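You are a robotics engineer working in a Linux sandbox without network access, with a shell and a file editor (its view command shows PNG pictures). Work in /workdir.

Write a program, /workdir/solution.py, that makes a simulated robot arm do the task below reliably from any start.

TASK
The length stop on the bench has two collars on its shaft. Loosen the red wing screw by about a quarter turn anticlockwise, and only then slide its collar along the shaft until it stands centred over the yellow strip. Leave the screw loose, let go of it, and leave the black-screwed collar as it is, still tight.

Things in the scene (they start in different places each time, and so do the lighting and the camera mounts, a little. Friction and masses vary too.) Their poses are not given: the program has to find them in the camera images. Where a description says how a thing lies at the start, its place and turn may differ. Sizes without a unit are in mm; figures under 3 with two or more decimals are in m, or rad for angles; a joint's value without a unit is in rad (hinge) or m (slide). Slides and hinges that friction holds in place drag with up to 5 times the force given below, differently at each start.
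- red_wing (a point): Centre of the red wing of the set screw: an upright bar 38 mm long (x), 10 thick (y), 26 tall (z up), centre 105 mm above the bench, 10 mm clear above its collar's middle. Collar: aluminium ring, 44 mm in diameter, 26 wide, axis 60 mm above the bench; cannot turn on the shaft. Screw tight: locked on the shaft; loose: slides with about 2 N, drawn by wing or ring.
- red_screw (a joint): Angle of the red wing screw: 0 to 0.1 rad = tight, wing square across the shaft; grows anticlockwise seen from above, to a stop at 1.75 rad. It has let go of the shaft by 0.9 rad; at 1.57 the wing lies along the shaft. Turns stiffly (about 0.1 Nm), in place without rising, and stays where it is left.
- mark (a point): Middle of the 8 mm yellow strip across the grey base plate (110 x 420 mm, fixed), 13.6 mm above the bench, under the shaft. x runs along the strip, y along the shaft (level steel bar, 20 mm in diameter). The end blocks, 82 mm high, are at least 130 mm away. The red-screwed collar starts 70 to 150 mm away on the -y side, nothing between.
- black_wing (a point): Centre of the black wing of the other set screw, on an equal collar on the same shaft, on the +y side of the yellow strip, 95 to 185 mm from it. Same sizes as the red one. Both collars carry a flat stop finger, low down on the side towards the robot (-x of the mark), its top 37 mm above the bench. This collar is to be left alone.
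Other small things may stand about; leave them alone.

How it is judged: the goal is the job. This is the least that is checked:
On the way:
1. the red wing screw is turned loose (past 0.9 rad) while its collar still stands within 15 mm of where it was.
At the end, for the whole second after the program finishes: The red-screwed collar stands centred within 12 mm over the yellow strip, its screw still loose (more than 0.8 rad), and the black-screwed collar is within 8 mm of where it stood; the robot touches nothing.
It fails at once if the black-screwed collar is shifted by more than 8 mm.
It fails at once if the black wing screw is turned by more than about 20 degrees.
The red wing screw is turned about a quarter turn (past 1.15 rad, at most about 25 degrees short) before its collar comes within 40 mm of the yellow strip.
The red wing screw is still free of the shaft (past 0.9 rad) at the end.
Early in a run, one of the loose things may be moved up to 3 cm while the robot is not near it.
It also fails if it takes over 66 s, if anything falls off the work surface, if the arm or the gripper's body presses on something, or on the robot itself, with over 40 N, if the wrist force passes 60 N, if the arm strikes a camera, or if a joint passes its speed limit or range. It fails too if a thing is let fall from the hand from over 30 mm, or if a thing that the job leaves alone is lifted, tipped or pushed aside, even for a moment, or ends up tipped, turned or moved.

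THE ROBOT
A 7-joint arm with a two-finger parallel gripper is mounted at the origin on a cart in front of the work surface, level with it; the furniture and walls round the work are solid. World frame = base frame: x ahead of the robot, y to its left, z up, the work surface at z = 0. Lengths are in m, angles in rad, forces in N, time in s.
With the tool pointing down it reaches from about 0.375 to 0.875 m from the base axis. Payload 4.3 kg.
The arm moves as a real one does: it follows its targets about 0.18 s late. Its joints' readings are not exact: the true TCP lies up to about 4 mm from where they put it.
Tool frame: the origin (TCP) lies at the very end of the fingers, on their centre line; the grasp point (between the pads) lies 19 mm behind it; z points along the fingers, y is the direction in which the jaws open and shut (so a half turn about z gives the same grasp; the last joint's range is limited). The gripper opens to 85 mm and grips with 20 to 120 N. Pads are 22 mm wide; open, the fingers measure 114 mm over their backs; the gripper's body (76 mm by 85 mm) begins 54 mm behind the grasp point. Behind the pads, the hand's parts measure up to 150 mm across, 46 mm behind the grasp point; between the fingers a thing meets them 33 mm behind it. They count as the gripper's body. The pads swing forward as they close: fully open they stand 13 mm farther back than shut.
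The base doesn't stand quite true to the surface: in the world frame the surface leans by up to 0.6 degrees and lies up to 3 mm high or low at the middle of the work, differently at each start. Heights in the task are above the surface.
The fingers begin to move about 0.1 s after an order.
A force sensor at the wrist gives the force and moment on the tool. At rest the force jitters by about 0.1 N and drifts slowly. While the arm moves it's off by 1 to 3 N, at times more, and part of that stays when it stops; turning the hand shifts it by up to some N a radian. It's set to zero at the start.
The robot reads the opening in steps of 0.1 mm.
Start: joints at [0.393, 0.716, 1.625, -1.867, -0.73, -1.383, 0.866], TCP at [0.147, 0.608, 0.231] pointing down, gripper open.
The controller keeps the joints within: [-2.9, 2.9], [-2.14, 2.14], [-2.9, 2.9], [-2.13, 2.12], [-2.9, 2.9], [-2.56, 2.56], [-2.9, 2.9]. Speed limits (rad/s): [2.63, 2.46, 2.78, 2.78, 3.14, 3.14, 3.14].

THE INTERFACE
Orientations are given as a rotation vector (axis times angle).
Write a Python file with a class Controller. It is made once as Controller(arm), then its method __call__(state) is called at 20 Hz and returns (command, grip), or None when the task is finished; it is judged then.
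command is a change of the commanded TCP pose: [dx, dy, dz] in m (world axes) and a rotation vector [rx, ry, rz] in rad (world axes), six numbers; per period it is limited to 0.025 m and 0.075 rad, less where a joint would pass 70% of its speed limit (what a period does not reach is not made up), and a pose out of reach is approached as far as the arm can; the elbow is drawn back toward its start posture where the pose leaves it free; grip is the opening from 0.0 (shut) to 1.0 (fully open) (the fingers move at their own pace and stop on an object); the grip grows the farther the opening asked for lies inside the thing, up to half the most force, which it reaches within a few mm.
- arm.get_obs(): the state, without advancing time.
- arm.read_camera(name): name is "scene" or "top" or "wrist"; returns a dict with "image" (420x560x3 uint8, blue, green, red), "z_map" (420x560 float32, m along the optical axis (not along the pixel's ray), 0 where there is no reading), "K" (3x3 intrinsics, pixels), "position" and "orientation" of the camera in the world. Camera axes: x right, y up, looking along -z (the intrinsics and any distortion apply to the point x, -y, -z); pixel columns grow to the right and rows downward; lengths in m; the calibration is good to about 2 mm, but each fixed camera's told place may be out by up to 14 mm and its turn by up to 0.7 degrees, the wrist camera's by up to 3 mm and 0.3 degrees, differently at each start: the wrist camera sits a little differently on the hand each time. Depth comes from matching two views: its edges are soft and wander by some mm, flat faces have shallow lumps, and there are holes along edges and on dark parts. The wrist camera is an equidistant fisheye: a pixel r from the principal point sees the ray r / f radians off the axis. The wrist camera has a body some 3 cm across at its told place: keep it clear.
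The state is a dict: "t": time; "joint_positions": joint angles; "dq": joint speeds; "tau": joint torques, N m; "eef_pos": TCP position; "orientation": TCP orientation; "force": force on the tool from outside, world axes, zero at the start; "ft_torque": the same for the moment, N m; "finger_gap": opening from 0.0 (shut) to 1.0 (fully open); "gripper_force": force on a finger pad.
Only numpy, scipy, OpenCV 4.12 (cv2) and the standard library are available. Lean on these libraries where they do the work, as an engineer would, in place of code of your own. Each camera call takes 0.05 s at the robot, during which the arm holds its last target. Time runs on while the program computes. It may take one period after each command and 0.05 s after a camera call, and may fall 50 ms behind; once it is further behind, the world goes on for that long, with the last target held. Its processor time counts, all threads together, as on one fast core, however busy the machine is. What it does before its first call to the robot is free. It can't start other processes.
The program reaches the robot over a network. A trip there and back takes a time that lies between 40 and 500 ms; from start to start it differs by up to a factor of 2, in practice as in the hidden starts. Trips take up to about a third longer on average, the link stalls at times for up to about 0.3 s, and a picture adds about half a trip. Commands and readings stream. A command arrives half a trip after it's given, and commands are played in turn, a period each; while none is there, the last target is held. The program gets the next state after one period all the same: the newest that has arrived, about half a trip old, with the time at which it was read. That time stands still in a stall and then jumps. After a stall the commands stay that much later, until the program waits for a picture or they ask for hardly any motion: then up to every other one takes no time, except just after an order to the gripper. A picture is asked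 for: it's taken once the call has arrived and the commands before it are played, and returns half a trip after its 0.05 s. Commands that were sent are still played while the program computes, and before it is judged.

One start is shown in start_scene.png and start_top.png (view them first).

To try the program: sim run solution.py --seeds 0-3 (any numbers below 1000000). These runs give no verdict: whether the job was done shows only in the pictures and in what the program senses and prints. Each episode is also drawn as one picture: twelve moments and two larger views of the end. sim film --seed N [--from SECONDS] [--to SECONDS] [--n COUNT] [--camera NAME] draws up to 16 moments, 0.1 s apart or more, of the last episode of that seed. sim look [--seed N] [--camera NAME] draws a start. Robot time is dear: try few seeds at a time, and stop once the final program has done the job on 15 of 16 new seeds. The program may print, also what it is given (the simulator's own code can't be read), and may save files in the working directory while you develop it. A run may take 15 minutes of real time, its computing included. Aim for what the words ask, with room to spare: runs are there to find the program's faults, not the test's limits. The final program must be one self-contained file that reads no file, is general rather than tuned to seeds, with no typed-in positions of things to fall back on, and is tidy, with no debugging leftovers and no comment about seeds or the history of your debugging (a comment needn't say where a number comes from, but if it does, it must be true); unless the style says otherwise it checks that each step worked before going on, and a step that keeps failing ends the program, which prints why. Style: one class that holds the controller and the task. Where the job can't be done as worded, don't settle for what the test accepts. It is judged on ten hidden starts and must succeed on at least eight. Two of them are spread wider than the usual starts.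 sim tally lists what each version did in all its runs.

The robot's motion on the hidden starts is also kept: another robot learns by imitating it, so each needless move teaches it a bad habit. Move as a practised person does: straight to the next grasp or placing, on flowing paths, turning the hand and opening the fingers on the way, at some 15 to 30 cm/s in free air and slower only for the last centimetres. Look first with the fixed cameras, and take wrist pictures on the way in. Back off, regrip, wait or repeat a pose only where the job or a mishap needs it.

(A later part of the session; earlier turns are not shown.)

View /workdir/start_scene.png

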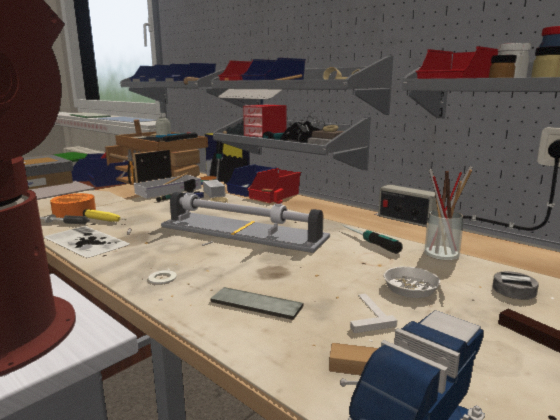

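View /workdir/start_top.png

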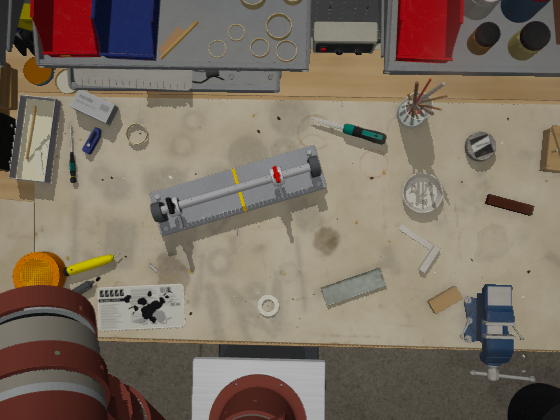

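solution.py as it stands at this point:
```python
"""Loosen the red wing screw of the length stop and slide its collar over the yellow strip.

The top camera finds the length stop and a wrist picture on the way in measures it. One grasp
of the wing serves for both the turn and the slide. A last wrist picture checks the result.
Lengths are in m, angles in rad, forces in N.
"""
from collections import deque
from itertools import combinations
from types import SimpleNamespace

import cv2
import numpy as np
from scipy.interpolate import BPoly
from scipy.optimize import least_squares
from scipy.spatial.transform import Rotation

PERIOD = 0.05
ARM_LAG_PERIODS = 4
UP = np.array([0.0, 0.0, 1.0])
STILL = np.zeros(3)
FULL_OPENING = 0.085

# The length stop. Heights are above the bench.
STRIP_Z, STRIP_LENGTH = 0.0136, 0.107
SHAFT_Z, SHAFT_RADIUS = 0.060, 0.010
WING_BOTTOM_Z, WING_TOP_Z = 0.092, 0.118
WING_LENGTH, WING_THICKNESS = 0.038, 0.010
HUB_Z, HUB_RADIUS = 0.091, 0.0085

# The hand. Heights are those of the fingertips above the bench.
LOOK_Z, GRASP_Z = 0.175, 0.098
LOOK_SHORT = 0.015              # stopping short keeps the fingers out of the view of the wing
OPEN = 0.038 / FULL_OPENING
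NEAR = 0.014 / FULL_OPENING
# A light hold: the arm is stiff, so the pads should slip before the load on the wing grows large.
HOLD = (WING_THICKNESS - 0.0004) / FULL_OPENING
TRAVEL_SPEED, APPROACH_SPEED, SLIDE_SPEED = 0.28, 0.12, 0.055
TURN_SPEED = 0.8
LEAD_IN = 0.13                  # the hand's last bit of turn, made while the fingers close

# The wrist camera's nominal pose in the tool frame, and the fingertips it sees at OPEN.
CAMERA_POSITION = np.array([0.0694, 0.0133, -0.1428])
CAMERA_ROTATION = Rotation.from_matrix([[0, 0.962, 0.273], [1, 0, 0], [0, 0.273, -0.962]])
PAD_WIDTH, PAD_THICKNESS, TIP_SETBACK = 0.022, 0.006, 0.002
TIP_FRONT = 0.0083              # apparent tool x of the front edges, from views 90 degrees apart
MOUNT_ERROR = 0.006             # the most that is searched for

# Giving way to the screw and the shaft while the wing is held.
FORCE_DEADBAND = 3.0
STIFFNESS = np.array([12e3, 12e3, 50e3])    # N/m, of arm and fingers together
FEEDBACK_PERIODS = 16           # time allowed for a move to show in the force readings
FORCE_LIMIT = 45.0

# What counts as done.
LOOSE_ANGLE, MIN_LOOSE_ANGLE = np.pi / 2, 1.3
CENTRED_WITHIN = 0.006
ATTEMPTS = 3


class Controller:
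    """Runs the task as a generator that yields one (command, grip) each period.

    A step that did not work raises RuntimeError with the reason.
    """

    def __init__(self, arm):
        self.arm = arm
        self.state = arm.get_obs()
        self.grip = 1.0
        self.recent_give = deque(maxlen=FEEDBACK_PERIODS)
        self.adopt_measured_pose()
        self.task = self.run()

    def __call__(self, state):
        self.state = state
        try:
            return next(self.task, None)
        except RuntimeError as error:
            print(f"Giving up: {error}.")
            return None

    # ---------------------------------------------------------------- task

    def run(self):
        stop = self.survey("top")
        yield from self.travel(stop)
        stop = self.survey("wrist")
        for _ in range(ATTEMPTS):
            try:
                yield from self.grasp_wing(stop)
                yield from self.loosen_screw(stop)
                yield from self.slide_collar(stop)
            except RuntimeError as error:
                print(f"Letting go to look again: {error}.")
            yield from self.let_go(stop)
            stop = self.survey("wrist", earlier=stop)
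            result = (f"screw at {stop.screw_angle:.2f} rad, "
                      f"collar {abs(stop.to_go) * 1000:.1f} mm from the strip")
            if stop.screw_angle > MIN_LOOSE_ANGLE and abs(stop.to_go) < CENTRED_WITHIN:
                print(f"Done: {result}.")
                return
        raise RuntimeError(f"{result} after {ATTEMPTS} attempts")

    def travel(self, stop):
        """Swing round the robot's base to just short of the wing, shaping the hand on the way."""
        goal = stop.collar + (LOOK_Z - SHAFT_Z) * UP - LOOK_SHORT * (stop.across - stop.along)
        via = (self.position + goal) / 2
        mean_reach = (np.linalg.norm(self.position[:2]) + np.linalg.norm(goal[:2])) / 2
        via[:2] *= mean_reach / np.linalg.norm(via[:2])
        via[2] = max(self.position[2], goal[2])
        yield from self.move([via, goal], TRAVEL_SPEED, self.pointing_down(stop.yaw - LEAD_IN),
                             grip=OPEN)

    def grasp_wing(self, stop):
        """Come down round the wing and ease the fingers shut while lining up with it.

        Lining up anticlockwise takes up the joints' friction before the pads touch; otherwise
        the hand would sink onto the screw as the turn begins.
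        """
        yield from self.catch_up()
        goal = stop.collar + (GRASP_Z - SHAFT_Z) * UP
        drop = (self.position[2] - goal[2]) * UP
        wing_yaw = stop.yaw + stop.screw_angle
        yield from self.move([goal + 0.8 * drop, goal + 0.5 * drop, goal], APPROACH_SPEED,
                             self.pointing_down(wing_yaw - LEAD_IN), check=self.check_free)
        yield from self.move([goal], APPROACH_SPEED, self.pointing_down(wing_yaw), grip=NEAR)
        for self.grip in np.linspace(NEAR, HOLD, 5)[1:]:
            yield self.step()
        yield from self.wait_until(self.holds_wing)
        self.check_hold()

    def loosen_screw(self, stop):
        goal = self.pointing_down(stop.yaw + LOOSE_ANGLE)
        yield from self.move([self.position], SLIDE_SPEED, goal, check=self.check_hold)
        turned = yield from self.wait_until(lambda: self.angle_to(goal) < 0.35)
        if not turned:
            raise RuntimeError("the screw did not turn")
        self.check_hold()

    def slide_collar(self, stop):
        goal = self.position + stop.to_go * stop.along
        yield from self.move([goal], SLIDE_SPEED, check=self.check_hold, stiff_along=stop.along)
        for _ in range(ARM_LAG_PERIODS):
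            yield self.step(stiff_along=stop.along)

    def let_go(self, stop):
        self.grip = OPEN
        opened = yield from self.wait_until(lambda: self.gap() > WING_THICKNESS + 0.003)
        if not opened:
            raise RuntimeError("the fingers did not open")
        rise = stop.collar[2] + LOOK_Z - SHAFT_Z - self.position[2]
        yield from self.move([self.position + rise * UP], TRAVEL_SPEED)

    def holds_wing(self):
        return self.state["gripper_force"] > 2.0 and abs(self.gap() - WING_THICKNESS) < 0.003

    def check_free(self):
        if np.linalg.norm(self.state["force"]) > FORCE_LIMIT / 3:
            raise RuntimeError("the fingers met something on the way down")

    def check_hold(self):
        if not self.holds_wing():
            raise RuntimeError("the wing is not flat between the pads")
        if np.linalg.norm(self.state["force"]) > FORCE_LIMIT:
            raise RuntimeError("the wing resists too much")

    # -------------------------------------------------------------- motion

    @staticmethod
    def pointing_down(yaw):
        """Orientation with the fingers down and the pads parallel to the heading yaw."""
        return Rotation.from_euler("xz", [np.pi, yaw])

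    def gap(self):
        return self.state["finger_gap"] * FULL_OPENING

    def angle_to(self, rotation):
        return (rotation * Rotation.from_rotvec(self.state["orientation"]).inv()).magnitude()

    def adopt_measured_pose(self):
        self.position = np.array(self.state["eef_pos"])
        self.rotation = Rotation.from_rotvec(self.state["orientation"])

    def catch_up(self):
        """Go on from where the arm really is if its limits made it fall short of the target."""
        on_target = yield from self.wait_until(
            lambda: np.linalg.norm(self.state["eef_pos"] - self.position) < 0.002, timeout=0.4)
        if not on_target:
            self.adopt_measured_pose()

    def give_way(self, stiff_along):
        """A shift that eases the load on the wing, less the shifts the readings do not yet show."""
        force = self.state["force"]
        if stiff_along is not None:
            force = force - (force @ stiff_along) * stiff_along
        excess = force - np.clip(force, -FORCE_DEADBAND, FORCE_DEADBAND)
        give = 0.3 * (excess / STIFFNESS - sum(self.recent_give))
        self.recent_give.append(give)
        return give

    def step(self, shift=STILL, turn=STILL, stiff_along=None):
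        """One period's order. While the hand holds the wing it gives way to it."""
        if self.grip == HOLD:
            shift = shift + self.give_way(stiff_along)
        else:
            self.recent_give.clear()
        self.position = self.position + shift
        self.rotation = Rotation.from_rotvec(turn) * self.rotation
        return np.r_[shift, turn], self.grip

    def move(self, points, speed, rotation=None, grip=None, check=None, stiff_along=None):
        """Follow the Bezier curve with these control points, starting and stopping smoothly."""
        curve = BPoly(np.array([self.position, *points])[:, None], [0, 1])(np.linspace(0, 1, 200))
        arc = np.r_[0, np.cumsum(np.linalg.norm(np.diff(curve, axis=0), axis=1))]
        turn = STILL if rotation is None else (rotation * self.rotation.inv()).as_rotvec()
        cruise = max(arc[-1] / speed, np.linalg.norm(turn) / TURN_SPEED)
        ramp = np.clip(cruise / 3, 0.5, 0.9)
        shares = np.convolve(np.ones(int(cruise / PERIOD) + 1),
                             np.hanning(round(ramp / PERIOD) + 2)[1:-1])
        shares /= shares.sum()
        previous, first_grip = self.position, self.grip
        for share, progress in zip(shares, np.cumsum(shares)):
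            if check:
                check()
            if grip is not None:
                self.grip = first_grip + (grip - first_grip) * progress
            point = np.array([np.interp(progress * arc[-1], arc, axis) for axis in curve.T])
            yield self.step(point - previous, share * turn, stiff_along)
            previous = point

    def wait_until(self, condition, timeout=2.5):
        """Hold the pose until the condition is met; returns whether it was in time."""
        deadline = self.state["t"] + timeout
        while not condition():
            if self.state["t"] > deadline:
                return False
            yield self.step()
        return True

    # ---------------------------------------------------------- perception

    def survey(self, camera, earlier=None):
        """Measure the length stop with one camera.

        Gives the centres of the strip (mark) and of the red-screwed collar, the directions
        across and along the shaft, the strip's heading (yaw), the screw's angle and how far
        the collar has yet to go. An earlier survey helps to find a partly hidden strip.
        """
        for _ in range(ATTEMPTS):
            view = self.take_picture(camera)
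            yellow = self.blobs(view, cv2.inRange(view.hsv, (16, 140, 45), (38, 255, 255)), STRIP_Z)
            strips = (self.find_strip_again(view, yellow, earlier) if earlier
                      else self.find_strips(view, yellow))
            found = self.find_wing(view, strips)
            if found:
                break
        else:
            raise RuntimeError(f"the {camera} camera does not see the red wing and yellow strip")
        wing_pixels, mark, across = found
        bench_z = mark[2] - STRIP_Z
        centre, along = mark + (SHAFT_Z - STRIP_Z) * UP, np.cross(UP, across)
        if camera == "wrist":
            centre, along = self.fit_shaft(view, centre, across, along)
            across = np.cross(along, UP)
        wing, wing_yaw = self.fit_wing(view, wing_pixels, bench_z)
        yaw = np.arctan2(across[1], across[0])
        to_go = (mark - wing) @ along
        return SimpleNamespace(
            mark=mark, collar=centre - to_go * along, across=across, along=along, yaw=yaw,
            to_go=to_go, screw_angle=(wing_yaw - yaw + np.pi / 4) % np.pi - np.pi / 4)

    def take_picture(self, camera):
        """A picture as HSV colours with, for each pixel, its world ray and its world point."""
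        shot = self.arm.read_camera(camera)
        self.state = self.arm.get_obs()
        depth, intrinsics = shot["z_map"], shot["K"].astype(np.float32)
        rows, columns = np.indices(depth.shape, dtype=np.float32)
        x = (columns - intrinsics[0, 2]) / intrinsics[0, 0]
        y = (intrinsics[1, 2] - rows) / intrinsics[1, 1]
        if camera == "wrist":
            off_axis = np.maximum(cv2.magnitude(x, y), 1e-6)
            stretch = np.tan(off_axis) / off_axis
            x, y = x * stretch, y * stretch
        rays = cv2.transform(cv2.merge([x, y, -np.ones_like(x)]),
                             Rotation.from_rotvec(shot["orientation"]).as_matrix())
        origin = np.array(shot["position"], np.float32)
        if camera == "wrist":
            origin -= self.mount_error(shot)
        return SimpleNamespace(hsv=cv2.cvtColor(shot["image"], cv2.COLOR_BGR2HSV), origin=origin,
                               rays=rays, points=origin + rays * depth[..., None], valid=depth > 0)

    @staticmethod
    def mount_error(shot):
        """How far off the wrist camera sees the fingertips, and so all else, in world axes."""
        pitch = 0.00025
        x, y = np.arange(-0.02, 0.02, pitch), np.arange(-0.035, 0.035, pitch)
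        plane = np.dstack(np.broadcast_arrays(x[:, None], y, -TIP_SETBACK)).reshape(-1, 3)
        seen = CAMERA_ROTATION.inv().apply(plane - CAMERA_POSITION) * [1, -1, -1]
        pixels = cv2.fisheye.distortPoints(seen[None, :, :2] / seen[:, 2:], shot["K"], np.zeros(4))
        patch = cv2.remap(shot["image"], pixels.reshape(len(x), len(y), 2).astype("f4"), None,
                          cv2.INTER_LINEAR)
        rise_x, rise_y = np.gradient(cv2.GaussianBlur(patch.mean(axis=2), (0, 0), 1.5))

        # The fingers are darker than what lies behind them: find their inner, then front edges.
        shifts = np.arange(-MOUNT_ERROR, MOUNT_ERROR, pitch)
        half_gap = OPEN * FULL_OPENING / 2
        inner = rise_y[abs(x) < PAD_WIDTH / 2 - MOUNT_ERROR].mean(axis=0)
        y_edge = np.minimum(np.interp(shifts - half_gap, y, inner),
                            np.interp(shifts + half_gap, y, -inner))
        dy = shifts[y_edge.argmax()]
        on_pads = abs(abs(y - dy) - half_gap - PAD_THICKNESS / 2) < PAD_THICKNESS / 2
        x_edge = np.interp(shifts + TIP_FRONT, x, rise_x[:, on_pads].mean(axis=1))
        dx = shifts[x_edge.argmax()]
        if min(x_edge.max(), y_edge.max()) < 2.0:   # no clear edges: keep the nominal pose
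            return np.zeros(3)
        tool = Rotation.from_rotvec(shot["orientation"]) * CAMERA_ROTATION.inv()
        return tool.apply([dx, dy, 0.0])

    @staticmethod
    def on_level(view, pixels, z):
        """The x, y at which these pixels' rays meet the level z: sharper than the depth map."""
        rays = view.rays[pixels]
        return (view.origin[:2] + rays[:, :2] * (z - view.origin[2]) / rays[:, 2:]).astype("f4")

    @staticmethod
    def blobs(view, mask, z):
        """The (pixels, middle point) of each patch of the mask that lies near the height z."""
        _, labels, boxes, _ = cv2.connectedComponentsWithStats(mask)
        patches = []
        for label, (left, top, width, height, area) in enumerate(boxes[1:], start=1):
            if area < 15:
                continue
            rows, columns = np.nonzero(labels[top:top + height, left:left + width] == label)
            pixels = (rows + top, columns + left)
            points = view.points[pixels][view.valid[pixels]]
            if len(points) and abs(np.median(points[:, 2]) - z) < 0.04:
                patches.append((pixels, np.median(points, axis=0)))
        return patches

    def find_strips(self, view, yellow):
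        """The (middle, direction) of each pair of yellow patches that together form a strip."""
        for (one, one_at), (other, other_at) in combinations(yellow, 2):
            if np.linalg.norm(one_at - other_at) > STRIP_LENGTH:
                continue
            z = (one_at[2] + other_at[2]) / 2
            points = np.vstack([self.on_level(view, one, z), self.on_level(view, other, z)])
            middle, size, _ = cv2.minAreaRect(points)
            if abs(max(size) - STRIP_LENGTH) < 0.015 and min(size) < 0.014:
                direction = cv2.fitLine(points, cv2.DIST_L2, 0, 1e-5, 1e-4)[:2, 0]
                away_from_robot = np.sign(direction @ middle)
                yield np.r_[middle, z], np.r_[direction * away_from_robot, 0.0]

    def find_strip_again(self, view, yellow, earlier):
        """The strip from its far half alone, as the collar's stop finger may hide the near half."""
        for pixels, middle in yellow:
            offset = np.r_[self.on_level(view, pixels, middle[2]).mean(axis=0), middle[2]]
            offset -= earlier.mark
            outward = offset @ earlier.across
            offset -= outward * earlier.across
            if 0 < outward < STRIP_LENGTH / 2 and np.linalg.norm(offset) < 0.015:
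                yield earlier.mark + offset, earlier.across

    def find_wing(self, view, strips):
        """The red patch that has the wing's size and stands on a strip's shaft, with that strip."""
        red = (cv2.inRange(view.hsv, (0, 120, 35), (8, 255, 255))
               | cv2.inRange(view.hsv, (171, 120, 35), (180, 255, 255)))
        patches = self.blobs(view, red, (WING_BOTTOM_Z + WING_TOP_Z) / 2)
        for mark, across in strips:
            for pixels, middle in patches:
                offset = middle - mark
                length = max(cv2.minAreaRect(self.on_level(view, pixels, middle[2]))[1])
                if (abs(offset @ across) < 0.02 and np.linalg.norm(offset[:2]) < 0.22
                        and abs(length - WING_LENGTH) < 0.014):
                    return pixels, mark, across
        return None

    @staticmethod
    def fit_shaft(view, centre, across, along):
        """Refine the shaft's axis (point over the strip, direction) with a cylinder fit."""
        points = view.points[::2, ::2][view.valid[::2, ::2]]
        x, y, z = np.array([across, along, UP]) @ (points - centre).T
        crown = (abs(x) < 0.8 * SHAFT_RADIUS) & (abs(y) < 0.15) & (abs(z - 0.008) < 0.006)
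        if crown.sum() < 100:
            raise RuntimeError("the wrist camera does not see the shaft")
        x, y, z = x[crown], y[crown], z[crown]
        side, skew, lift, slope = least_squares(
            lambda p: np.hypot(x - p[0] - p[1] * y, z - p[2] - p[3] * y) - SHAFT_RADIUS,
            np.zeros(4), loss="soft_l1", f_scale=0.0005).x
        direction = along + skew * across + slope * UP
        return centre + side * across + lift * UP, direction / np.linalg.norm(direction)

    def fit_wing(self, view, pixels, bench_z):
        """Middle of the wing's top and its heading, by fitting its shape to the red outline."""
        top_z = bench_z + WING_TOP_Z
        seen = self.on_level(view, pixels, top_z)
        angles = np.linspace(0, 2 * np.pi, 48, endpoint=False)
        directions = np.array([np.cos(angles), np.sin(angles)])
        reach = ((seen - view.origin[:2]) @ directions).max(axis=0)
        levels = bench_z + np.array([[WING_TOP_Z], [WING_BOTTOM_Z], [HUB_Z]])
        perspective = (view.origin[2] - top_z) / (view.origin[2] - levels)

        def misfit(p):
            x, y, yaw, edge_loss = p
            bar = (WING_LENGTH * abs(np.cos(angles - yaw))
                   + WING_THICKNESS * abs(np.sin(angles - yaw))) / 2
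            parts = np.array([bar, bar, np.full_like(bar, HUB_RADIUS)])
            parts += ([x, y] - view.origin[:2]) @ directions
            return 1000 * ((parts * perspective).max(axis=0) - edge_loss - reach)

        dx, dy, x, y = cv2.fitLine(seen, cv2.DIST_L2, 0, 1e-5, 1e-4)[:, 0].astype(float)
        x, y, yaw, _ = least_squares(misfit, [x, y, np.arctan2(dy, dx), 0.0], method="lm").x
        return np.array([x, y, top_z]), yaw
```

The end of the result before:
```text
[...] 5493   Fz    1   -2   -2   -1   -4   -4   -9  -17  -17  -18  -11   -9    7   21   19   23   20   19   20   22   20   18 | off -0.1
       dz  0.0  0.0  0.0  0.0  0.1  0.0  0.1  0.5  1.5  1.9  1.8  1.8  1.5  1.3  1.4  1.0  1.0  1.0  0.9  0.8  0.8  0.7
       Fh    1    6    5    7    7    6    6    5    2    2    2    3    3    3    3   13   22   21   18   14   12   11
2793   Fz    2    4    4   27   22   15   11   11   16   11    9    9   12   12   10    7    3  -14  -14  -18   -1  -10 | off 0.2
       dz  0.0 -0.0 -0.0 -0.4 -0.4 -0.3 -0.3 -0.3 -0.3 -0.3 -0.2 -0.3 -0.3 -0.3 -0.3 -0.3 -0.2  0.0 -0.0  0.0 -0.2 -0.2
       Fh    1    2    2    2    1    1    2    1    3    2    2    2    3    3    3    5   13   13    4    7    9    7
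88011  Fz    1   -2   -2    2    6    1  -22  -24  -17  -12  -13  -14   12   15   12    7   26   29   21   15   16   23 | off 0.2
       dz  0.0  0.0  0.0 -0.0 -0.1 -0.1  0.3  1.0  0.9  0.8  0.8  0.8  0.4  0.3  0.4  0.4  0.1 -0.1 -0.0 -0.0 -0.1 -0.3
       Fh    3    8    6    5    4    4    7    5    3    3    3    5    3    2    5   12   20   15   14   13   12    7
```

```bash
cd /workdir; python3 - <<'E'
import pickle,numpy as np,solution as S
class A:
    def get_obs(s): return dict(eef_pos=np.zeros(3),orientation=np.zeros(3))
    def read_camera(s,n): return s.d
a=A();c=S.Controller(a)
for i in (19571,92920,5493,2793,88011):
    L,sh=pickle.load(open('data/r_%d.pkl'%i,'rb'));a.d=sh[1][1];e=c.survey('wrist');a.d=sh[2][1];r=c.survey('wrist',e)
    g=[l for l in L if l['phase']=='loosen_screw'][3];h=[l for l in L if l['gripper_force']>3][-1]
    print(i,'togo %.1f cmdshort %.1f handshort %.1f graspoff %.1f markshift %.1f'%tuple(1e3*x for x in(r.to_go,(e.mark-h['cmd'])@e.along,(e.mark-h['eef_pos'])@e.along,(g['eef_pos']-e.collar)@e.across,(r.mark-e.mark)@e.along)))
E
```

```text
19571 togo 0.1 cmdshort -0.3 handshort -0.8 graspoff -0.0 markshift 1.2
92920 togo -3.3 cmdshort -0.4 handshort -2.0 graspoff 0.4 markshift -0.6
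5493 togo 3.3 cmdshort -0.4 handshort 4.1 graspoff 0.4 markshift -0.5
2793 togo 2.8 cmdshort 0.0 handshort 0.8 graspoff 0.3 markshift 2.1
88011 togo 4.5 cmdshort -0.4 handshort 4.6 graspoff 0.6 markshift -0.3
```

```bash
cd /workdir; python3 - <<'E'
import pickle,numpy as np
np.set_printoptions(precision=3,suppress=True,linewidth=200,floatmode='fixed')
L,_=pickle.load(open('data/r_88011.pkl','rb'));yaw=-.361;a=np.array([np.cos(yaw),np.sin(yaw),0]);b=np.array([-a[1],a[0],0])
for l in [l for l in L if l['phase']!='travel'][30::5]: print('%.2f'%l['t'],l['phase'][:5],l['joint_positions'],'lat %.1f cmd %.1f F %.0f | along %.1f cmd %.1f F %.0f gf %.0f'%(l['eef_pos']@a*1e3,l['cmd']@a*1e3,l['force']@a,l['eef_pos']@b*1e3,l['cmd']@b*1e3,l['force']@b,l['gripper_force']))
E
```

```text
6.71 grasp [-0.662  0.538  0.560 -1.979 -0.416 -0.740  0.618] lat 553.4 cmd 554.1 F 1 | along 13.4 cmd 13.4 F 0 gf 0
6.95 grasp [-0.661  0.540  0.560 -1.981 -0.422 -0.735  0.608] lat 554.0 cmd 554.1 F 1 | along 13.5 cmd 13.4 F -0 gf 0
7.20 grasp [-0.677  0.540  0.583 -1.989 -0.436 -0.735  0.543] lat 554.3 cmd 554.1 F 0 | along 15.3 cmd 13.4 F -1 gf 1
7.45 grasp [-0.687  0.540  0.591 -1.992 -0.440 -0.735  0.516] lat 554.7 cmd 554.1 F 0 | along 13.7 cmd 13.4 F 0 gf 0
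7.70 loose [-0.687  0.540  0.591 -1.992 -0.441 -0.736  0.514] lat 554.7 cmd 554.1 F 3 | along 13.5 cmd 13.4 F 0 gf 9
7.91 loose [-0.687  0.540  0.592 -1.992 -0.441 -0.736  0.514] lat 554.5 cmd 554.2 F 7 | along 13.6 cmd 13.4 F -3 gf 9
8.18 loose [-0.687  0.540  0.592 -1.992 -0.441 -0.736  0.512] lat 554.5 cmd 554.3 F 6 | along 13.6 cmd 13.4 F -2 gf 9
8.45 loose [-0.695  0.540  0.605 -1.995 -0.449 -0.739  0.468] lat 554.5 cmd 554.2 F 4 | along 14.0 cmd 13.3 F -3 gf 12
8.62 loose [-0.714  0.540  0.630 -2.003 -0.465 -0.742  0.389] lat 554.5 cmd 554.1 F 3 | along 14.1 cmd 13.3 F -3 gf 12
8.93 loose [-0.760  0.540  0.691 -2.022 -0.500 -0.751  0.193] lat 554.5 cmd 554.2 F 4 | along 14.2 cmd 13.3 F -1 gf 12
9.18 loose [-0.797  0.540  0.741 -2.038 -0.529 -0.758  0.026] lat 554.3 cmd 554.4 F 7 | along 14.2 cmd 13.4 F -1 gf 12
9.47 loose [-0.839  0.541  0.798 -2.055 -0.560 -0.769 -0.170] lat 554.3 cmd 554.3 F 5 | along 14.0 cmd 13.4 F -0 gf 14
9.71 loose [-0.872  0.545  0.844 -2.068 -0.585 -0.778 -0.334] lat 554.5 cmd 554.3 F 3 | along 14.0 cmd 13.4 F 0 gf 14
9.88 loose [-0.893  0.549  0.873 -2.076 -0.602 -0.785 -0.448] lat 554.5 cmd 554.3 F 3 | along 14.0 cmd 13.4 F 1 gf 14
10.20 slide [-0.930  0.555  0.925 -2.090 -0.629 -0.798 -0.669] lat 554.6 cmd 554.4 F 3 | along 14.0 cmd 13.4 F 0 gf 14
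10.41 slide [-0.945  0.558  0.946 -2.095 -0.640 -0.803 -0.769] lat 554.6 cmd 554.4 F 5 | along 14.0 cmd 15.5 F 1 gf 14
10.70 slide [-0.950  0.561  0.953 -2.096 -0.645 -0.806 -0.807] lat 554.7 cmd 554.3 F 3 | along 13.7 cmd 23.6 F 2 gf 16
10.93 slide [-0.950  0.561  0.953 -2.096 -0.645 -0.806 -0.808] lat 554.8 cmd 554.3 F 2 | along 13.7 cmd 36.5 F 2 gf 16
11.18 slide [-0.945  0.561  0.953 -2.096 -0.646 -0.807 -0.800] lat 554.6 cmd 554.3 F 4 | along 16.4 cmd 50.1 F -3 gf 14
11.43 slide [-0.925  0.561  0.954 -2.096 -0.646 -0.808 -0.780] lat 554.2 cmd 554.7 F 12 | along 27.9 cmd 63.8 F -2 gf 14
11.70 slide [-0.898  0.563  0.956 -2.096 -0.649 -0.808 -0.753] lat 553.7 cmd 555.2 F 19 | along 43.0 cmd 77.4 F -1 gf 18
11.96 slide [-0.873  0.566  0.957 -2.092 -0.651 -0.812 -0.728] lat 553.7 cmd 555.3 F 15 | along 56.9 cmd 91.0 F -2 gf 17
12.21 slide [-0.851  0.569  0.958 -2.087 -0.651 -0.817 -0.706] lat 553.6 cmd 555.2 F 13 | along 69.5 cmd 104.6 F -2 gf 16
12.45 slide [-0.829  0.572  0.959 -2.082 -0.652 -0.822 -0.685] lat 553.5 cmd 555.4 F 13 | along 81.8 cmd 118.3 F -1 gf 15
12.71 slide [-0.804  0.576  0.960 -2.076 -0.654 -0.827 -0.660] lat 553.3 cmd 555.8 F 12 | along 95.7 cmd 131.9 F -2 gf 16
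12.93 slide [-0.782  0.580  0.960 -2.069 -0.656 -0.832 -0.639] lat 553.3 cmd 555.6 F 7 | along 107.8 cmd 145.4 F -2 gf 16
13.20 slide [-0.756  0.586  0.962 -2.060 -0.658 -0.840 -0.616] lat 553.2 cmd 555.4 F 5 | along 122.1 cmd 157.0 F -1 gf 16
13.45 slide [-0.733  0.591  0.963 -2.052 -0.659 -0.846 -0.595] lat 553.0 cmd 555.6 F 5 | along 135.3 cmd 162.5 F -2 gf 15
13.70 slide [-0.712  0.596  0.963 -2.044 -0.661 -0.852 -0.575] lat 552.8 cmd 555.9 F 6 | along 146.9 cmd 163.2 F -1 gf 15
13.96 let_g [-0.696  0.600  0.964 -2.037 -0.663 -0.857 -0.562] lat 552.8 cmd 555.6 F 3 | along 155.9 cmd 163.2 F -1 gf 16
14.16 let_g [-0.693  0.601  0.964 -2.035 -0.664 -0.859 -0.558] lat 552.9 cmd 555.6 F 1 | along 158.1 cmd 163.2 F -1 gf 15
14.45 let_g [-0.692  0.602  0.964 -2.035 -0.664 -0.859 -0.558] lat 552.8 cmd 555.6 F 0 | along 158.3 cmd 163.2 F -0 gf 0
14.69 let_g [-0.688  0.602  0.965 -2.030 -0.664 -0.859 -0.556] lat 555.0 cmd 555.6 F -0 | along 161.8 cmd 163.2 F -0 gf 0
14.96 let_g [-0.687  0.602  0.965 -2.029 -0.664 -0.859 -0.555] lat 555.3 cmd 555.6 F 0 | along 163.0 cmd 163.2 F -0 gf 0
```

```bash
cd /workdir; python3 - <<'E'
s=open('solution.py').read()
a=s.index("    def slide_collar");b=s.index("    def let_go")
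s=s[:a]+'''    def slide_collar(self, stop):
        """Draw the collar by its wing, and a little farther if friction leaves the arm short."""
        def short_by():
            return (stop.mark - self.state["eef_pos"]) @ level

        level = np.cross(UP, stop.across)
        distance = stop.to_go
        for _ in range(ATTEMPTS):
            yield from self.move([self.position + distance * stop.along], SLIDE_SPEED,
                                 check=self.check_hold, stiff_along=stop.along)
            arrived = yield from self.wait_until(lambda: abs(short_by()) < 0.003, timeout=1.2)
            if arrived:
                return
            distance = np.clip(short_by(), -CENTRED_WITHIN, CENTRED_WITHIN)
        raise RuntimeError("the collar did not reach the strip")

'''+s[b:]
s=s.replace("ARM_LAG_PERIODS = 4\n","")
s=s.replace('''        for self.grip in np.linspace(NEAR, HOLD, 5)[1:]:
''','''        for grip in np.linspace(NEAR, HOLD, 5)[1:]:
            self.grip = grip
''')
open('solution.py','w').write(s)
E
sed -n 1,265p solution.py; awk 'length>100' solution.py; cat solution.py tail.py > dev.py; for s in 53 54; do sim run dev.py --seeds $s | grep "^seed.*ran\|peaks\|Done\|Lett\|Giv\|id \|stopped"|sed 's/(forces.*limit)//'; done
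```

```text
"""Loosen the red wing screw of the length stop and slide its collar over the yellow strip.

The top camera finds the length stop and a wrist picture on the way in measures it. One grasp
of the wing serves for both the turn and the slide. A last wrist picture checks the result.
Lengths are in m, angles in rad, forces in N.
"""
from collections import deque
from itertools import combinations
from types import SimpleNamespace

import cv2
import numpy as np
from scipy.interpolate import BPoly
from scipy.optimize import least_squares
from scipy.spatial.transform import Rotation

PERIOD = 0.05
UP = np.array([0.0, 0.0, 1.0])
STILL = np.zeros(3)
FULL_OPENING = 0.085

# The length stop. Heights are above the bench.
STRIP_Z, STRIP_LENGTH = 0.0136, 0.107
SHAFT_Z, SHAFT_RADIUS = 0.060, 0.010
WING_BOTTOM_Z, WING_TOP_Z = 0.092, 0.118
WING_LENGTH, WING_THICKNESS = 0.038, 0.010
HUB_Z, HUB_RADIUS = 0.091, 0.0085

# The hand. Heights are those of the fingertips above the bench.
LOOK_Z, GRASP_Z = 0.175, 0.098
LOOK_SHORT = 0.015              # stopping short keeps the fingers out of the view of the wing
OPEN = 0.038 / FULL_OPENING
NEAR = 0.014 / FULL_OPENING
# A light hold: the arm is stiff, so the pads should slip before the load on the wing grows large.
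HOLD = (WING_THICKNESS - 0.0004) / FULL_OPENING
TRAVEL_SPEED, APPROACH_SPEED, SLIDE_SPEED = 0.28, 0.12, 0.055
TURN_SPEED = 0.8
LEAD_IN = 0.13                  # the hand's last bit of turn, made while the fingers close

# The wrist camera's nominal pose in the tool frame, and the fingertips it sees at OPEN.
CAMERA_POSITION = np.array([0.0694, 0.0133, -0.1428])
CAMERA_ROTATION = Rotation.from_matrix([[0, 0.962, 0.273], [1, 0, 0], [0, 0.273, -0.962]])
PAD_WIDTH, PAD_THICKNESS, TIP_SETBACK = 0.022, 0.006, 0.002
TIP_FRONT = 0.0083              # apparent tool x of the front edges, from views 90 degrees apart
MOUNT_ERROR = 0.006             # the most that is searched for

# Giving way to the screw and the shaft while the wing is held.
FORCE_DEADBAND = 3.0
STIFFNESS = np.array([12e3, 12e3, 50e3])    # N/m, of arm and fingers together
FEEDBACK_PERIODS = 16           # time allowed for a move to show in the force readings
FORCE_LIMIT = 45.0

# What counts as done.
LOOSE_ANGLE, MIN_LOOSE_ANGLE = np.pi / 2, 1.3
CENTRED_WITHIN = 0.006
ATTEMPTS = 3


class Controller:
    """Runs the task as a generator that yields one (command, grip) each period.

    A step that did not work raises RuntimeError with the reason.
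    """

    def __init__(self, arm):
        self.arm = arm
        self.state = arm.get_obs()
        self.grip = 1.0
        self.recent_give = deque(maxlen=FEEDBACK_PERIODS)
        self.adopt_measured_pose()
        self.task = self.run()

    def __call__(self, state):
        self.state = state
        try:
            return next(self.task, None)
        except RuntimeError as error:
            print(f"Giving up: {error}.")
            return None

    # ---------------------------------------------------------------- task

    def run(self):
        stop = self.survey("top")
        yield from self.travel(stop)
        stop = self.survey("wrist")
        for _ in range(ATTEMPTS):
            try:
                yield from self.grasp_wing(stop)
                yield from self.loosen_screw(stop)
                yield from self.slide_collar(stop)
            except RuntimeError as error:
                print(f"Letting go to look again: {error}.")
            yield from self.let_go(stop)
            stop = self.survey("wrist", earlier=stop)
            result = (f"screw at {stop.screw_angle:.2f} rad, "
                      f"collar {abs(stop.to_go) * 1000:.1f} mm from the strip")
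            if stop.screw_angle > MIN_LOOSE_ANGLE and abs(stop.to_go) < CENTRED_WITHIN:
                print(f"Done: {result}.")
                return
        raise RuntimeError(f"{result} after {ATTEMPTS} attempts")

    def travel(self, stop):
        """Swing round the robot's base to just short of the wing, shaping the hand on the way."""
        goal = stop.collar + (LOOK_Z - SHAFT_Z) * UP - LOOK_SHORT * (stop.across - stop.along)
        via = (self.position + goal) / 2
        mean_reach = (np.linalg.norm(self.position[:2]) + np.linalg.norm(goal[:2])) / 2
        via[:2] *= mean_reach / np.linalg.norm(via[:2])
        via[2] = max(self.position[2], goal[2])
        yield from self.move([via, goal], TRAVEL_SPEED, self.pointing_down(stop.yaw - LEAD_IN),
                             grip=OPEN)

    def grasp_wing(self, stop):
        """Come down round the wing and ease the fingers shut while lining up with it.

        Lining up anticlockwise takes up the joints' friction before the pads touch; otherwise
        the hand would sink onto the screw as the turn begins.
        """
        yield from self.catch_up()
        goal = stop.collar + (GRASP_Z - SHAFT_Z) * UP
        drop = (self.position[2] - goal[2]) * UP
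        wing_yaw = stop.yaw + stop.screw_angle
        yield from self.move([goal + 0.8 * drop, goal + 0.5 * drop, goal], APPROACH_SPEED,
                             self.pointing_down(wing_yaw - LEAD_IN), check=self.check_free)
        yield from self.move([goal], APPROACH_SPEED, self.pointing_down(wing_yaw), grip=NEAR)
        for grip in np.linspace(NEAR, HOLD, 5)[1:]:
            self.grip = grip
            yield self.step()
        yield from self.wait_until(self.holds_wing)
        self.check_hold()

    def loosen_screw(self, stop):
        goal = self.pointing_down(stop.yaw + LOOSE_ANGLE)
        yield from self.move([self.position], SLIDE_SPEED, goal, check=self.check_hold)
        turned = yield from self.wait_until(lambda: self.angle_to(goal) < 0.35)
        if not turned:
            raise RuntimeError("the screw did not turn")
        self.check_hold()

    def slide_collar(self, stop):
        """Draw the collar by its wing, and a little farther if friction leaves the arm short."""
        def short_by():
            return (stop.mark - self.state["eef_pos"]) @ level

        level = np.cross(UP, stop.across)
        distance = stop.to_go
        for _ in range(ATTEMPTS):
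            yield from self.move([self.position + distance * stop.along], SLIDE_SPEED,
                                 check=self.check_hold, stiff_along=stop.along)
            arrived = yield from self.wait_until(lambda: abs(short_by()) < 0.003, timeout=1.2)
            if arrived:
                return
            distance = np.clip(short_by(), -CENTRED_WITHIN, CENTRED_WITHIN)
        raise RuntimeError("the collar did not reach the strip")

    def let_go(self, stop):
        self.grip = OPEN
        opened = yield from self.wait_until(lambda: self.gap() > WING_THICKNESS + 0.003)
        if not opened:
            raise RuntimeError("the fingers did not open")
        rise = stop.collar[2] + LOOK_Z - SHAFT_Z - self.position[2]
        yield from self.move([self.position + rise * UP], TRAVEL_SPEED)

    def holds_wing(self):
        return self.state["gripper_force"] > 2.0 and abs(self.gap() - WING_THICKNESS) < 0.003

    def check_free(self):
        if np.linalg.norm(self.state["force"]) > FORCE_LIMIT / 3:
            raise RuntimeError("the fingers met something on the way down")

    def check_hold(self):
        if not self.holds_wing():
            raise RuntimeError("the wing is not flat between the pads")
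        if np.linalg.norm(self.state["force"]) > FORCE_LIMIT:
            raise RuntimeError("the wing resists too much")

    # -------------------------------------------------------------- motion

    @staticmethod
    def pointing_down(yaw):
        """Orientation with the fingers down and the pads parallel to the heading yaw."""
        return Rotation.from_euler("xz", [np.pi, yaw])

    def gap(self):
        return self.state["finger_gap"] * FULL_OPENING

    def angle_to(self, rotation):
        return (rotation * Rotation.from_rotvec(self.state["orientation"]).inv()).magnitude()

    def adopt_measured_pose(self):
        self.position = np.array(self.state["eef_pos"])
        self.rotation = Rotation.from_rotvec(self.state["orientation"])

    def catch_up(self):
        """Go on from where the arm really is if its limits made it fall short of the target."""
        on_target = yield from self.wait_until(
            lambda: np.linalg.norm(self.state["eef_pos"] - self.position) < 0.002, timeout=0.4)
        if not on_target:
            self.adopt_measured_pose()

    def give_way(self, stiff_along):
        """A shift that eases the load on the wing, less the shifts the readings do not yet show."""
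        force = self.state["force"]
        if stiff_along is not None:
            force = force - (force @ stiff_along) * stiff_along
        excess = force - np.clip(force, -FORCE_DEADBAND, FORCE_DEADBAND)
        give = 0.3 * (excess / STIFFNESS - sum(self.recent_give))
        self.recent_give.append(give)
        return give

    def step(self, shift=STILL, turn=STILL, stiff_along=None):
        """One period's order. While the hand holds the wing it gives way to it."""
        if self.grip == HOLD:
            shift = shift + self.give_way(stiff_along)
        else:
            self.recent_give.clear()
        self.position = self.position + shift
        self.rotation = Rotation.from_rotvec(turn) * self.rotation
        return np.r_[shift, turn], self.grip

    def move(self, points, speed, rotation=None, grip=None, check=None, stiff_along=None):
        """Follow the Bezier curve with these control points, starting and stopping smoothly."""
        curve = BPoly(np.array([self.position, *points])[:, None], [0, 1])(np.linspace(0, 1, 200))
        arc = np.r_[0, np.cumsum(np.linalg.norm(np.diff(curve, axis=0), axis=1))]
        turn = STILL if rotation is None else (rotation * self.rotation.inv()).as_rotvec()
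        cruise = max(arc[-1] / speed, np.linalg.norm(turn) / TURN_SPEED)
        ramp = np.clip(cruise / 3, 0.5, 0.9)
        shares = np.convolve(np.ones(int(cruise / PERIOD) + 1),
                             np.hanning(round(ramp / PERIOD) + 2)[1:-1])
        shares /= shares.sum()
        previous, first_grip = self.position, self.grip
        for share, progress in zip(shares, np.cumsum(shares)):
            if check:
                check()
            if grip is not None:
                self.grip = first_grip + (grip - first_grip) * progress
            point = np.array([np.interp(progress * arc[-1], arc, axis) for axis in curve.T])
            yield self.step(point - previous, share * turn, stiff_along)
            previous = point

    def wait_until(self, condition, timeout=2.5):
        """Hold the pose until the condition is met; returns whether it was in time."""
        deadline = self.state["t"] + timeout
        while not condition():
            if self.state["t"] > deadline:
                return False
            yield self.step()
        return True

    # ---------------------------------------------------------- perception

    def survey(self, camera, earlier=None):
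        """Measure the length stop with one camera.

        Gives the centres of the strip (mark) and of the red-screwed collar, the directions
        across and along the shaft, the strip's heading (yaw), the screw's angle and how far
        the collar has yet to go. An earlier survey helps to find a partly hidden strip.
        """
        for _ in range(ATTEMPTS):
            view = self.take_picture(camera)
            yellow = self.blobs(view, cv2.inRange(view.hsv, (16, 140, 45), (38, 255, 255)), STRIP_Z)
            strips = (self.find_strip_again(view, yellow, earlier) if earlier
                      else self.find_strips(view, yellow))
            found = self.find_wing(view, strips)
            if found:
seed 53: ran (19.0 s, 0.06 s of it while the program computed)
  peaks : {'wrist_N': 32.09, 'joint_speed': 0.45}
    Done: screw at 1.57 rad, collar 4.0 mm from the strip.
    id 88011 travel 4.0s F4 | grasp_ 2.4s F2 | loosen 2.6s F26 | slide_ 5.6s F33 | let_go 1.2s F11 | end 0.1s F1
seed 54: ran (17.77 s)
  peaks : {'wrist_N': 22.34, 'joint_speed': 0.63}
    Done: screw at 1.55 rad, collar 1.8 mm from the strip.
    id 2599 travel 4.0s F3 | grasp_ 2.6s F2 | loosen 2.6s F23 | slide_ 3.9s F20 | let_go 1.4s F11 | end 0.1s F1
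```

```bash
cd /workdir; python3 - <<'E'
import pickle,numpy as np,solution as S
L,sh=pickle.load(open('data/r_88011.pkl','rb'))
class A:
    def get_obs(s): return dict(eef_pos=np.zeros(3),orientation=np.zeros(3))
    def read_camera(s,n): return s.d
a=A();c=S.Controller(a);a.d=sh[1][1];e=c.survey('wrist');a.d=sh[2][1];r=c.survey('wrist',e);print(r.to_go)
for l in L[-150::5]: print('%.2f'%l['t'],l['phase'][:5],'short %.1f cmd %.1f F %.0f gf %.0f'%((e.mark-l['eef_pos'])@e.along*1e3,(e.mark-l['cmd'])@e.along*1e3,l['force']@e.along,l['gripper_force']))
E
```

```text
-0.003992442764615703
9.52 loose short 148.8 cmd 149.4 F 0 gf 14
9.76 loose short 148.8 cmd 149.4 F 0 gf 14
9.92 loose short 148.8 cmd 149.5 F 1 gf 14
10.24 slide short 148.8 cmd 149.3 F 0 gf 14
10.46 slide short 148.8 cmd 146.2 F 1 gf 14
10.73 slide short 149.1 cmd 136.8 F 2 gf 16
10.95 slide short 149.1 cmd 123.6 F 2 gf 16
11.22 slide short 145.3 cmd 110.0 F -2 gf 14
11.44 slide short 134.0 cmd 96.3 F -1 gf 15
11.75 slide short 117.1 cmd 82.7 F -1 gf 18
12.01 slide short 103.3 cmd 69.1 F -2 gf 17
12.26 slide short 91.0 cmd 55.4 F -2 gf 16
12.51 slide short 77.9 cmd 41.8 F -2 gf 15
12.73 slide short 65.7 cmd 28.2 F -2 gf 16
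12.97 slide short 52.7 cmd 14.8 F -2 gf 16
13.25 slide short 38.0 cmd 4.1 F -1 gf 15
13.47 slide short 26.4 cmd -0.0 F -2 gf 15
13.75 slide short 13.7 cmd -0.4 F -2 gf 15
14.01 slide short 6.1 cmd -0.4 F -2 gf 16
14.26 slide short 4.6 cmd -0.4 F -1 gf 15
14.50 slide short 4.6 cmd -0.4 F -1 gf 15
14.74 slide short 4.6 cmd -0.4 F -1 gf 15
15.00 slide short 4.6 cmd -0.6 F -1 gf 15
15.23 slide short 4.6 cmd -3.9 F -2 gf 15
15.50 slide short 4.6 cmd -5.1 F -2 gf 15
15.71 let_g short 2.7 cmd -5.1 F -2 gf 14
16.01 let_g short -2.8 cmd -5.1 F -2 gf 14
16.25 let_g short -3.5 cmd -5.1 F -0 gf 0
16.50 let_g short -4.3 cmd -5.1 F -0 gf 0
16.74 let_g short -5.1 cmd -5.2 F -0 gf 0
```

```bash
cd /workdir; python3 - <<'E'
s=open('solution.py').read()
a=s.index("    def slide_collar");b=s.index("    def let_go")
s=s[:a]+'''    def slide_collar(self, stop):
        goal = self.position + stop.to_go * stop.along
        yield from self.move([goal], SLIDE_SPEED, check=self.check_hold, stiff_along=stop.along)
        arrived = yield from self.wait_until(
            lambda: abs((goal - self.state["eef_pos"]) @ stop.along) < 0.01)
        if not arrived:
            raise RuntimeError("the collar did not reach the strip")

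'''+s[b:]
open('solution.py','w').write(s)
E
sim run solution.py --seeds 1000-1007 | sed 's/(forces.*limit)//' | grep -v "printed"
```

```text
seed 1000: ran (15.54 s)
  peaks : {'wrist_N': 25.18, 'joint_speed': 0.36}
    Done: screw at 1.57 rad, collar 3.9 mm from the strip.
seed 1001: ran (16.1 s)
  peaks : {'wrist_N': 25.43, 'joint_speed': 0.44}
    Done: screw at 1.57 rad, collar 1.3 mm from the strip.
seed 1002: ran (15.67 s)
  peaks : {'wrist_N': 19.66, 'joint_speed': 0.24}
    Done: screw at 1.58 rad, collar 0.6 mm from the strip.
seed 1003: ran (16.76 s)
  peaks : {'wrist_N': 27.34, 'joint_speed': 0.48}
    Done: screw at 1.57 rad, collar 0.9 mm from the strip.
seed 1004: ran (16.46 s)
  peaks : {'wrist_N': 19.58, 'joint_speed': 0.67}
    Done: screw at 1.56 rad, collar 0.7 mm from the strip.
seed 1005: ran (15.87 s)
  peaks : {'wrist_N': 24.93, 'joint_speed': 0.37}
    Done: screw at 1.56 rad, collar 3.5 mm from the strip.
seed 1006: ran (16.88 s)
  peaks : {'wrist_N': 26.87, 'joint_speed': 0.59}
    Done: screw at 1.57 rad, collar 0.7 mm from the strip.
seed 1007: ran (15.82 s)
  peaks : {'wrist_N': 35.25, 'joint_speed': 0.51}
    Done: screw at 1.55 rad, collar 1.3 mm from the strip.
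seed 1000 drawn, picture: /workdir/pics/film_52_1000.png
seed 1001 drawn, picture: /workdir/pics/film_52_1001.png
seed 1002 drawn, picture: /workdir/pics/film_52_1002.png
seed 1003 drawn, picture: /workdir/pics/film_52_1003.png
seed 1004 drawn, picture: /workdir/pics/film_52_1004.png
seed 1005 drawn, picture: /workdir/pics/film_52_1005.png
seed 1006 drawn, picture: /workdir/pics/film_52_1006.png
seed 1007 drawn, picture: /workdir/pics/film_52_1007.png
8 run
```

```bash
cd /workdir; sim run solution.py --seeds 1008-1015 | sed 's/(forces.*limit)//' | grep -v "printed\|drawn"; python3 - <<'E'
import cv2,glob,numpy as np
o=[cv2.resize(cv2.imread(glob.glob('pics/film_*_%d.png'%s)[0])[690:990,170:410],None,fx=1.4,fy=1.4) for s in range(1000,1016)]
o+=[o[0]*0]*2
cv2.imwrite('a.png',np.vstack([np.hstack(o[i:i+6]) for i in (0,6,12)]))
E
sim tally | tail -25; sim film --seed 1007 --from 5 --to 15 --n 12 --camera wrist
```

View /workdir/a.png

```text
seed 1008: ran (17.04 s)
  peaks : {'wrist_N': 35.31, 'joint_speed': 0.29}
    Done: screw at 1.56 rad, collar 2.4 mm from the strip.
seed 1009: ran (15.08 s)
  peaks : {'wrist_N': 30.39, 'joint_speed': 0.69}
    Done: screw at 1.54 rad, collar 0.3 mm from the strip.
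seed 1010: ran (15.88 s)
  peaks : {'wrist_N': 24.0, 'joint_speed': 0.41}
    Done: screw at 1.56 rad, collar 2.2 mm from the strip.
seed 1011: ran (15.81 s)
  peaks : {'wrist_N': 19.9, 'joint_speed': 0.24}
    Done: screw at 1.57 rad, collar 0.8 mm from the strip.
seed 1012: ran (16.97 s)
  peaks : {'wrist_N': 36.74, 'joint_speed': 0.24}
    Done: screw at 1.55 rad, collar 4.0 mm from the strip.
seed 1013: ran (17.24 s)
  peaks : {'wrist_N': 14.76, 'joint_speed': 0.24}
    Done: screw at 1.56 rad, collar 0.6 mm from the strip.
seed 1014: ran (16.02 s)
  peaks : {'wrist_N': 31.06, 'joint_speed': 0.45}
    Done: screw at 1.56 rad, collar 1.9 mm from the strip.
seed 1015: ran (16.14 s)
  peaks : {'wrist_N': 34.74, 'joint_speed': 0.36}
    Done: screw at 1.56 rad, collar 3.5 mm from the strip.
8 run
versions 1-3: 12 runs
version 4, dev.py: 2 runs, on seeds 2-3; peak wrist force 51 N, highest fall 0 mm, largest shift of a thing to be left alone 0 mm
version 5, dev.py: 2 runs, on seeds 2-3; peak wrist force 53 N, highest fall 0 mm, largest shift of a thing to be left alone 0 mm
version 6, dev.py: 2 runs, on seeds 2-3; peak wrist force 43 N, highest fall 0 mm, largest shift of a thing to be left alone 0 mm
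version 7, dev.py: 6 runs, on seeds 2-7; peak wrist force 35 N, highest fall 0 mm, largest shift of a thing to be left alone 1 mm
version 8, dev.py: 6 runs, on seeds 11-12,30,53-54,59; peak wrist force 36 N, highest fall 0 mm, largest shift of a thing to be left alone 0 mm
version 9, dry.py: 1 runs, on seeds 30; peak wrist force 4 N, highest fall 0 mm, largest shift of a thing to be left alone 0 mm
version 10, retry.py: 1 runs, on seeds 11; peak wrist force 49 N, highest fall 0 mm, largest shift of a thing to be left alone 0 mm
version 11, r2.py: 1 runs, on seeds 11; peak wrist force 26 N, highest fall 0 mm, largest shift of a thing to be left alone 0 mm
version 12, dev.py: 4 runs, on seeds 2-4,12; peak wrist force 44 N, highest fall 0 mm, largest shift of a thing to be left alone 1 mm
version 13, dev.py: 5 runs, on seeds 2-4,12,53; peak wrist force 33 N, highest fall 0 mm, largest shift of a thing to be left alone 0 mm
version 14, dev.py: 2 runs, on seeds 53-54; peak wrist force 32 N, highest fall 0 mm, largest shift of a thing to be left alone 0 mm
version 15, solution.py as it stands: 16 runs, on seeds 1000-1015; peak wrist force 37 N, highest fall 0 mm, largest shift of a thing to be left alone 0 mm
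picture: /workdir/pics/part_0_1007.png
```

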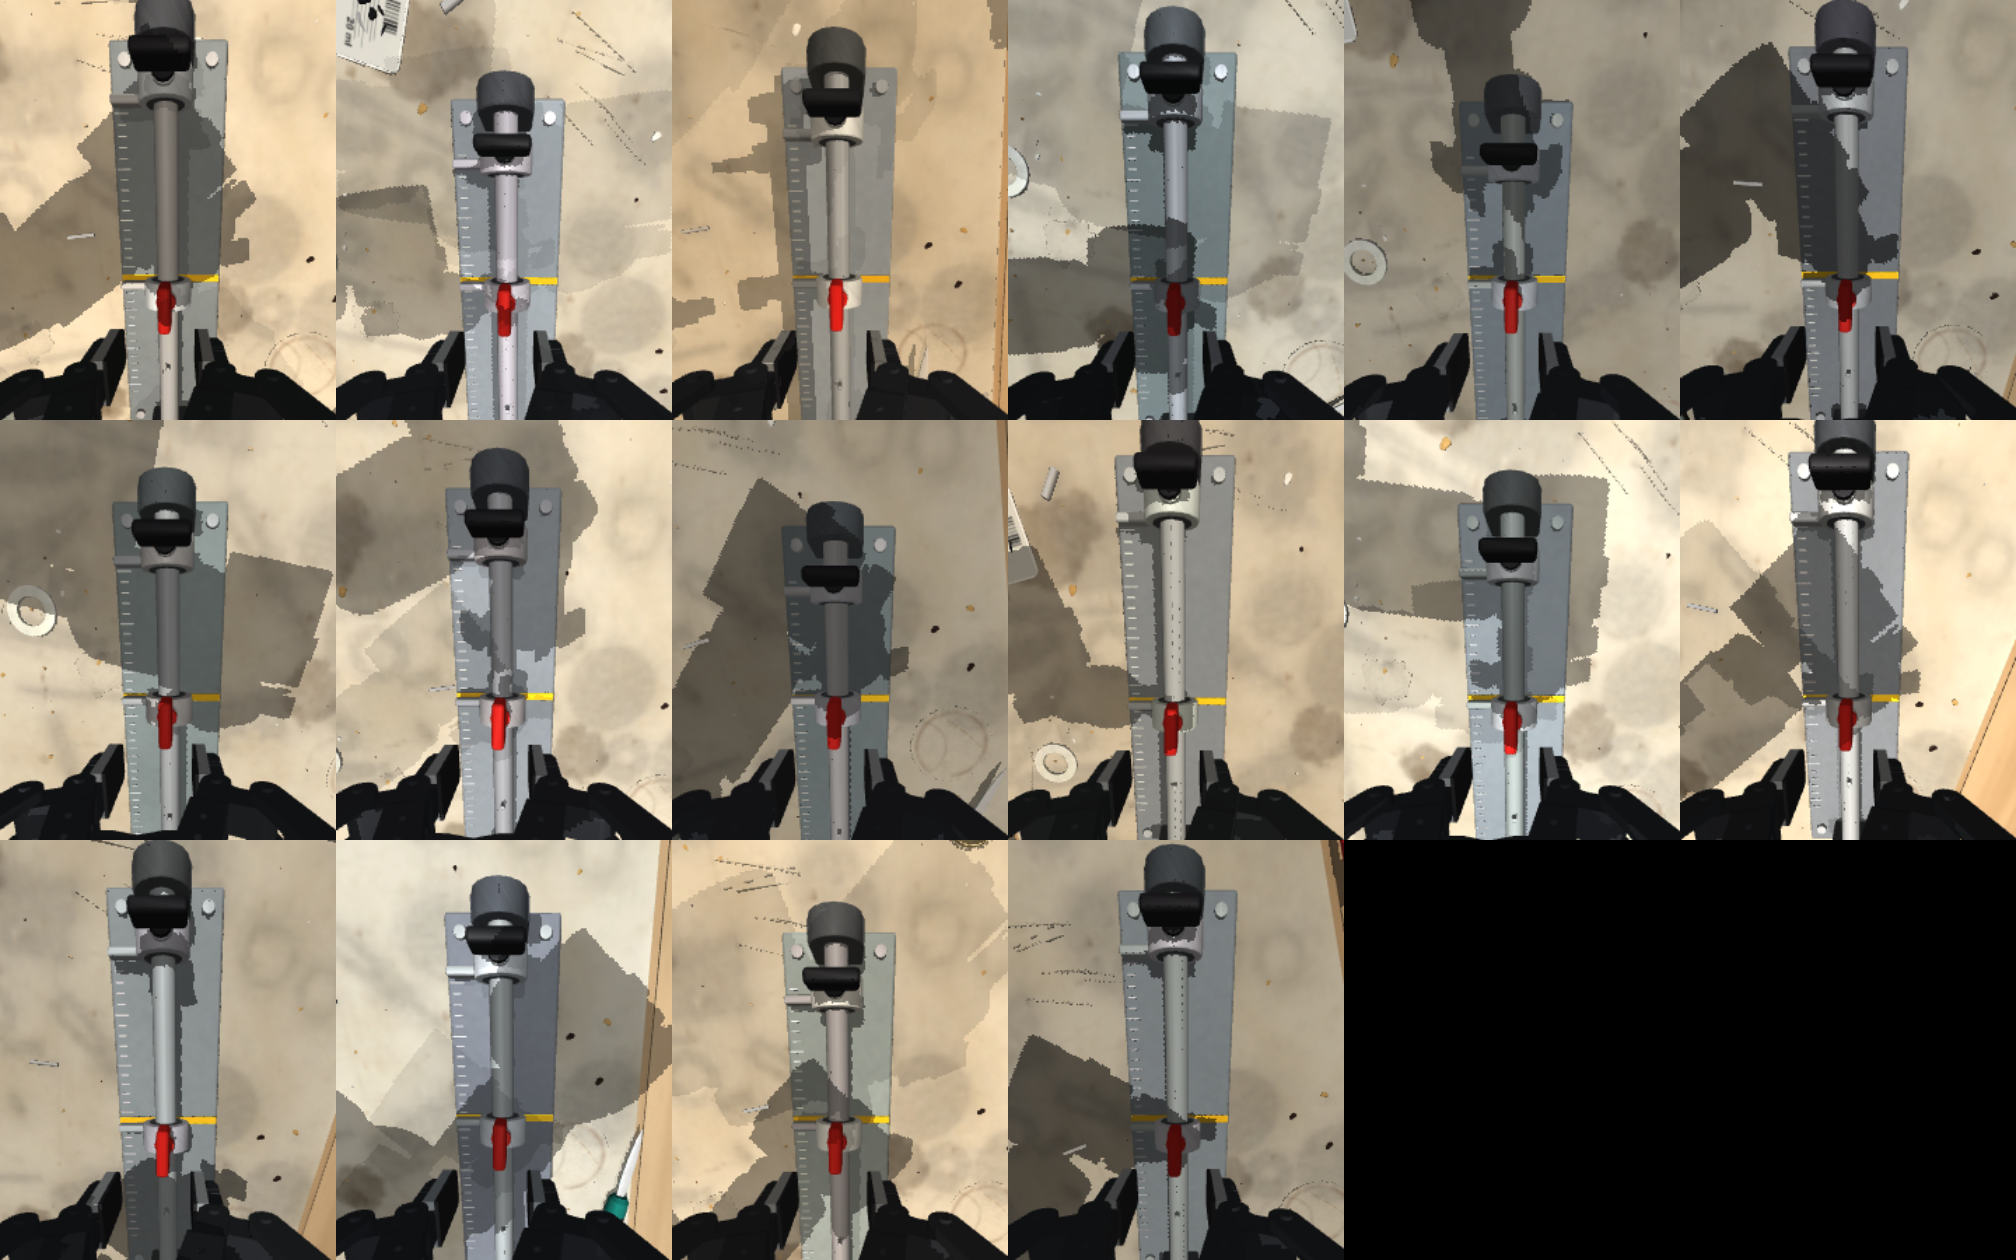

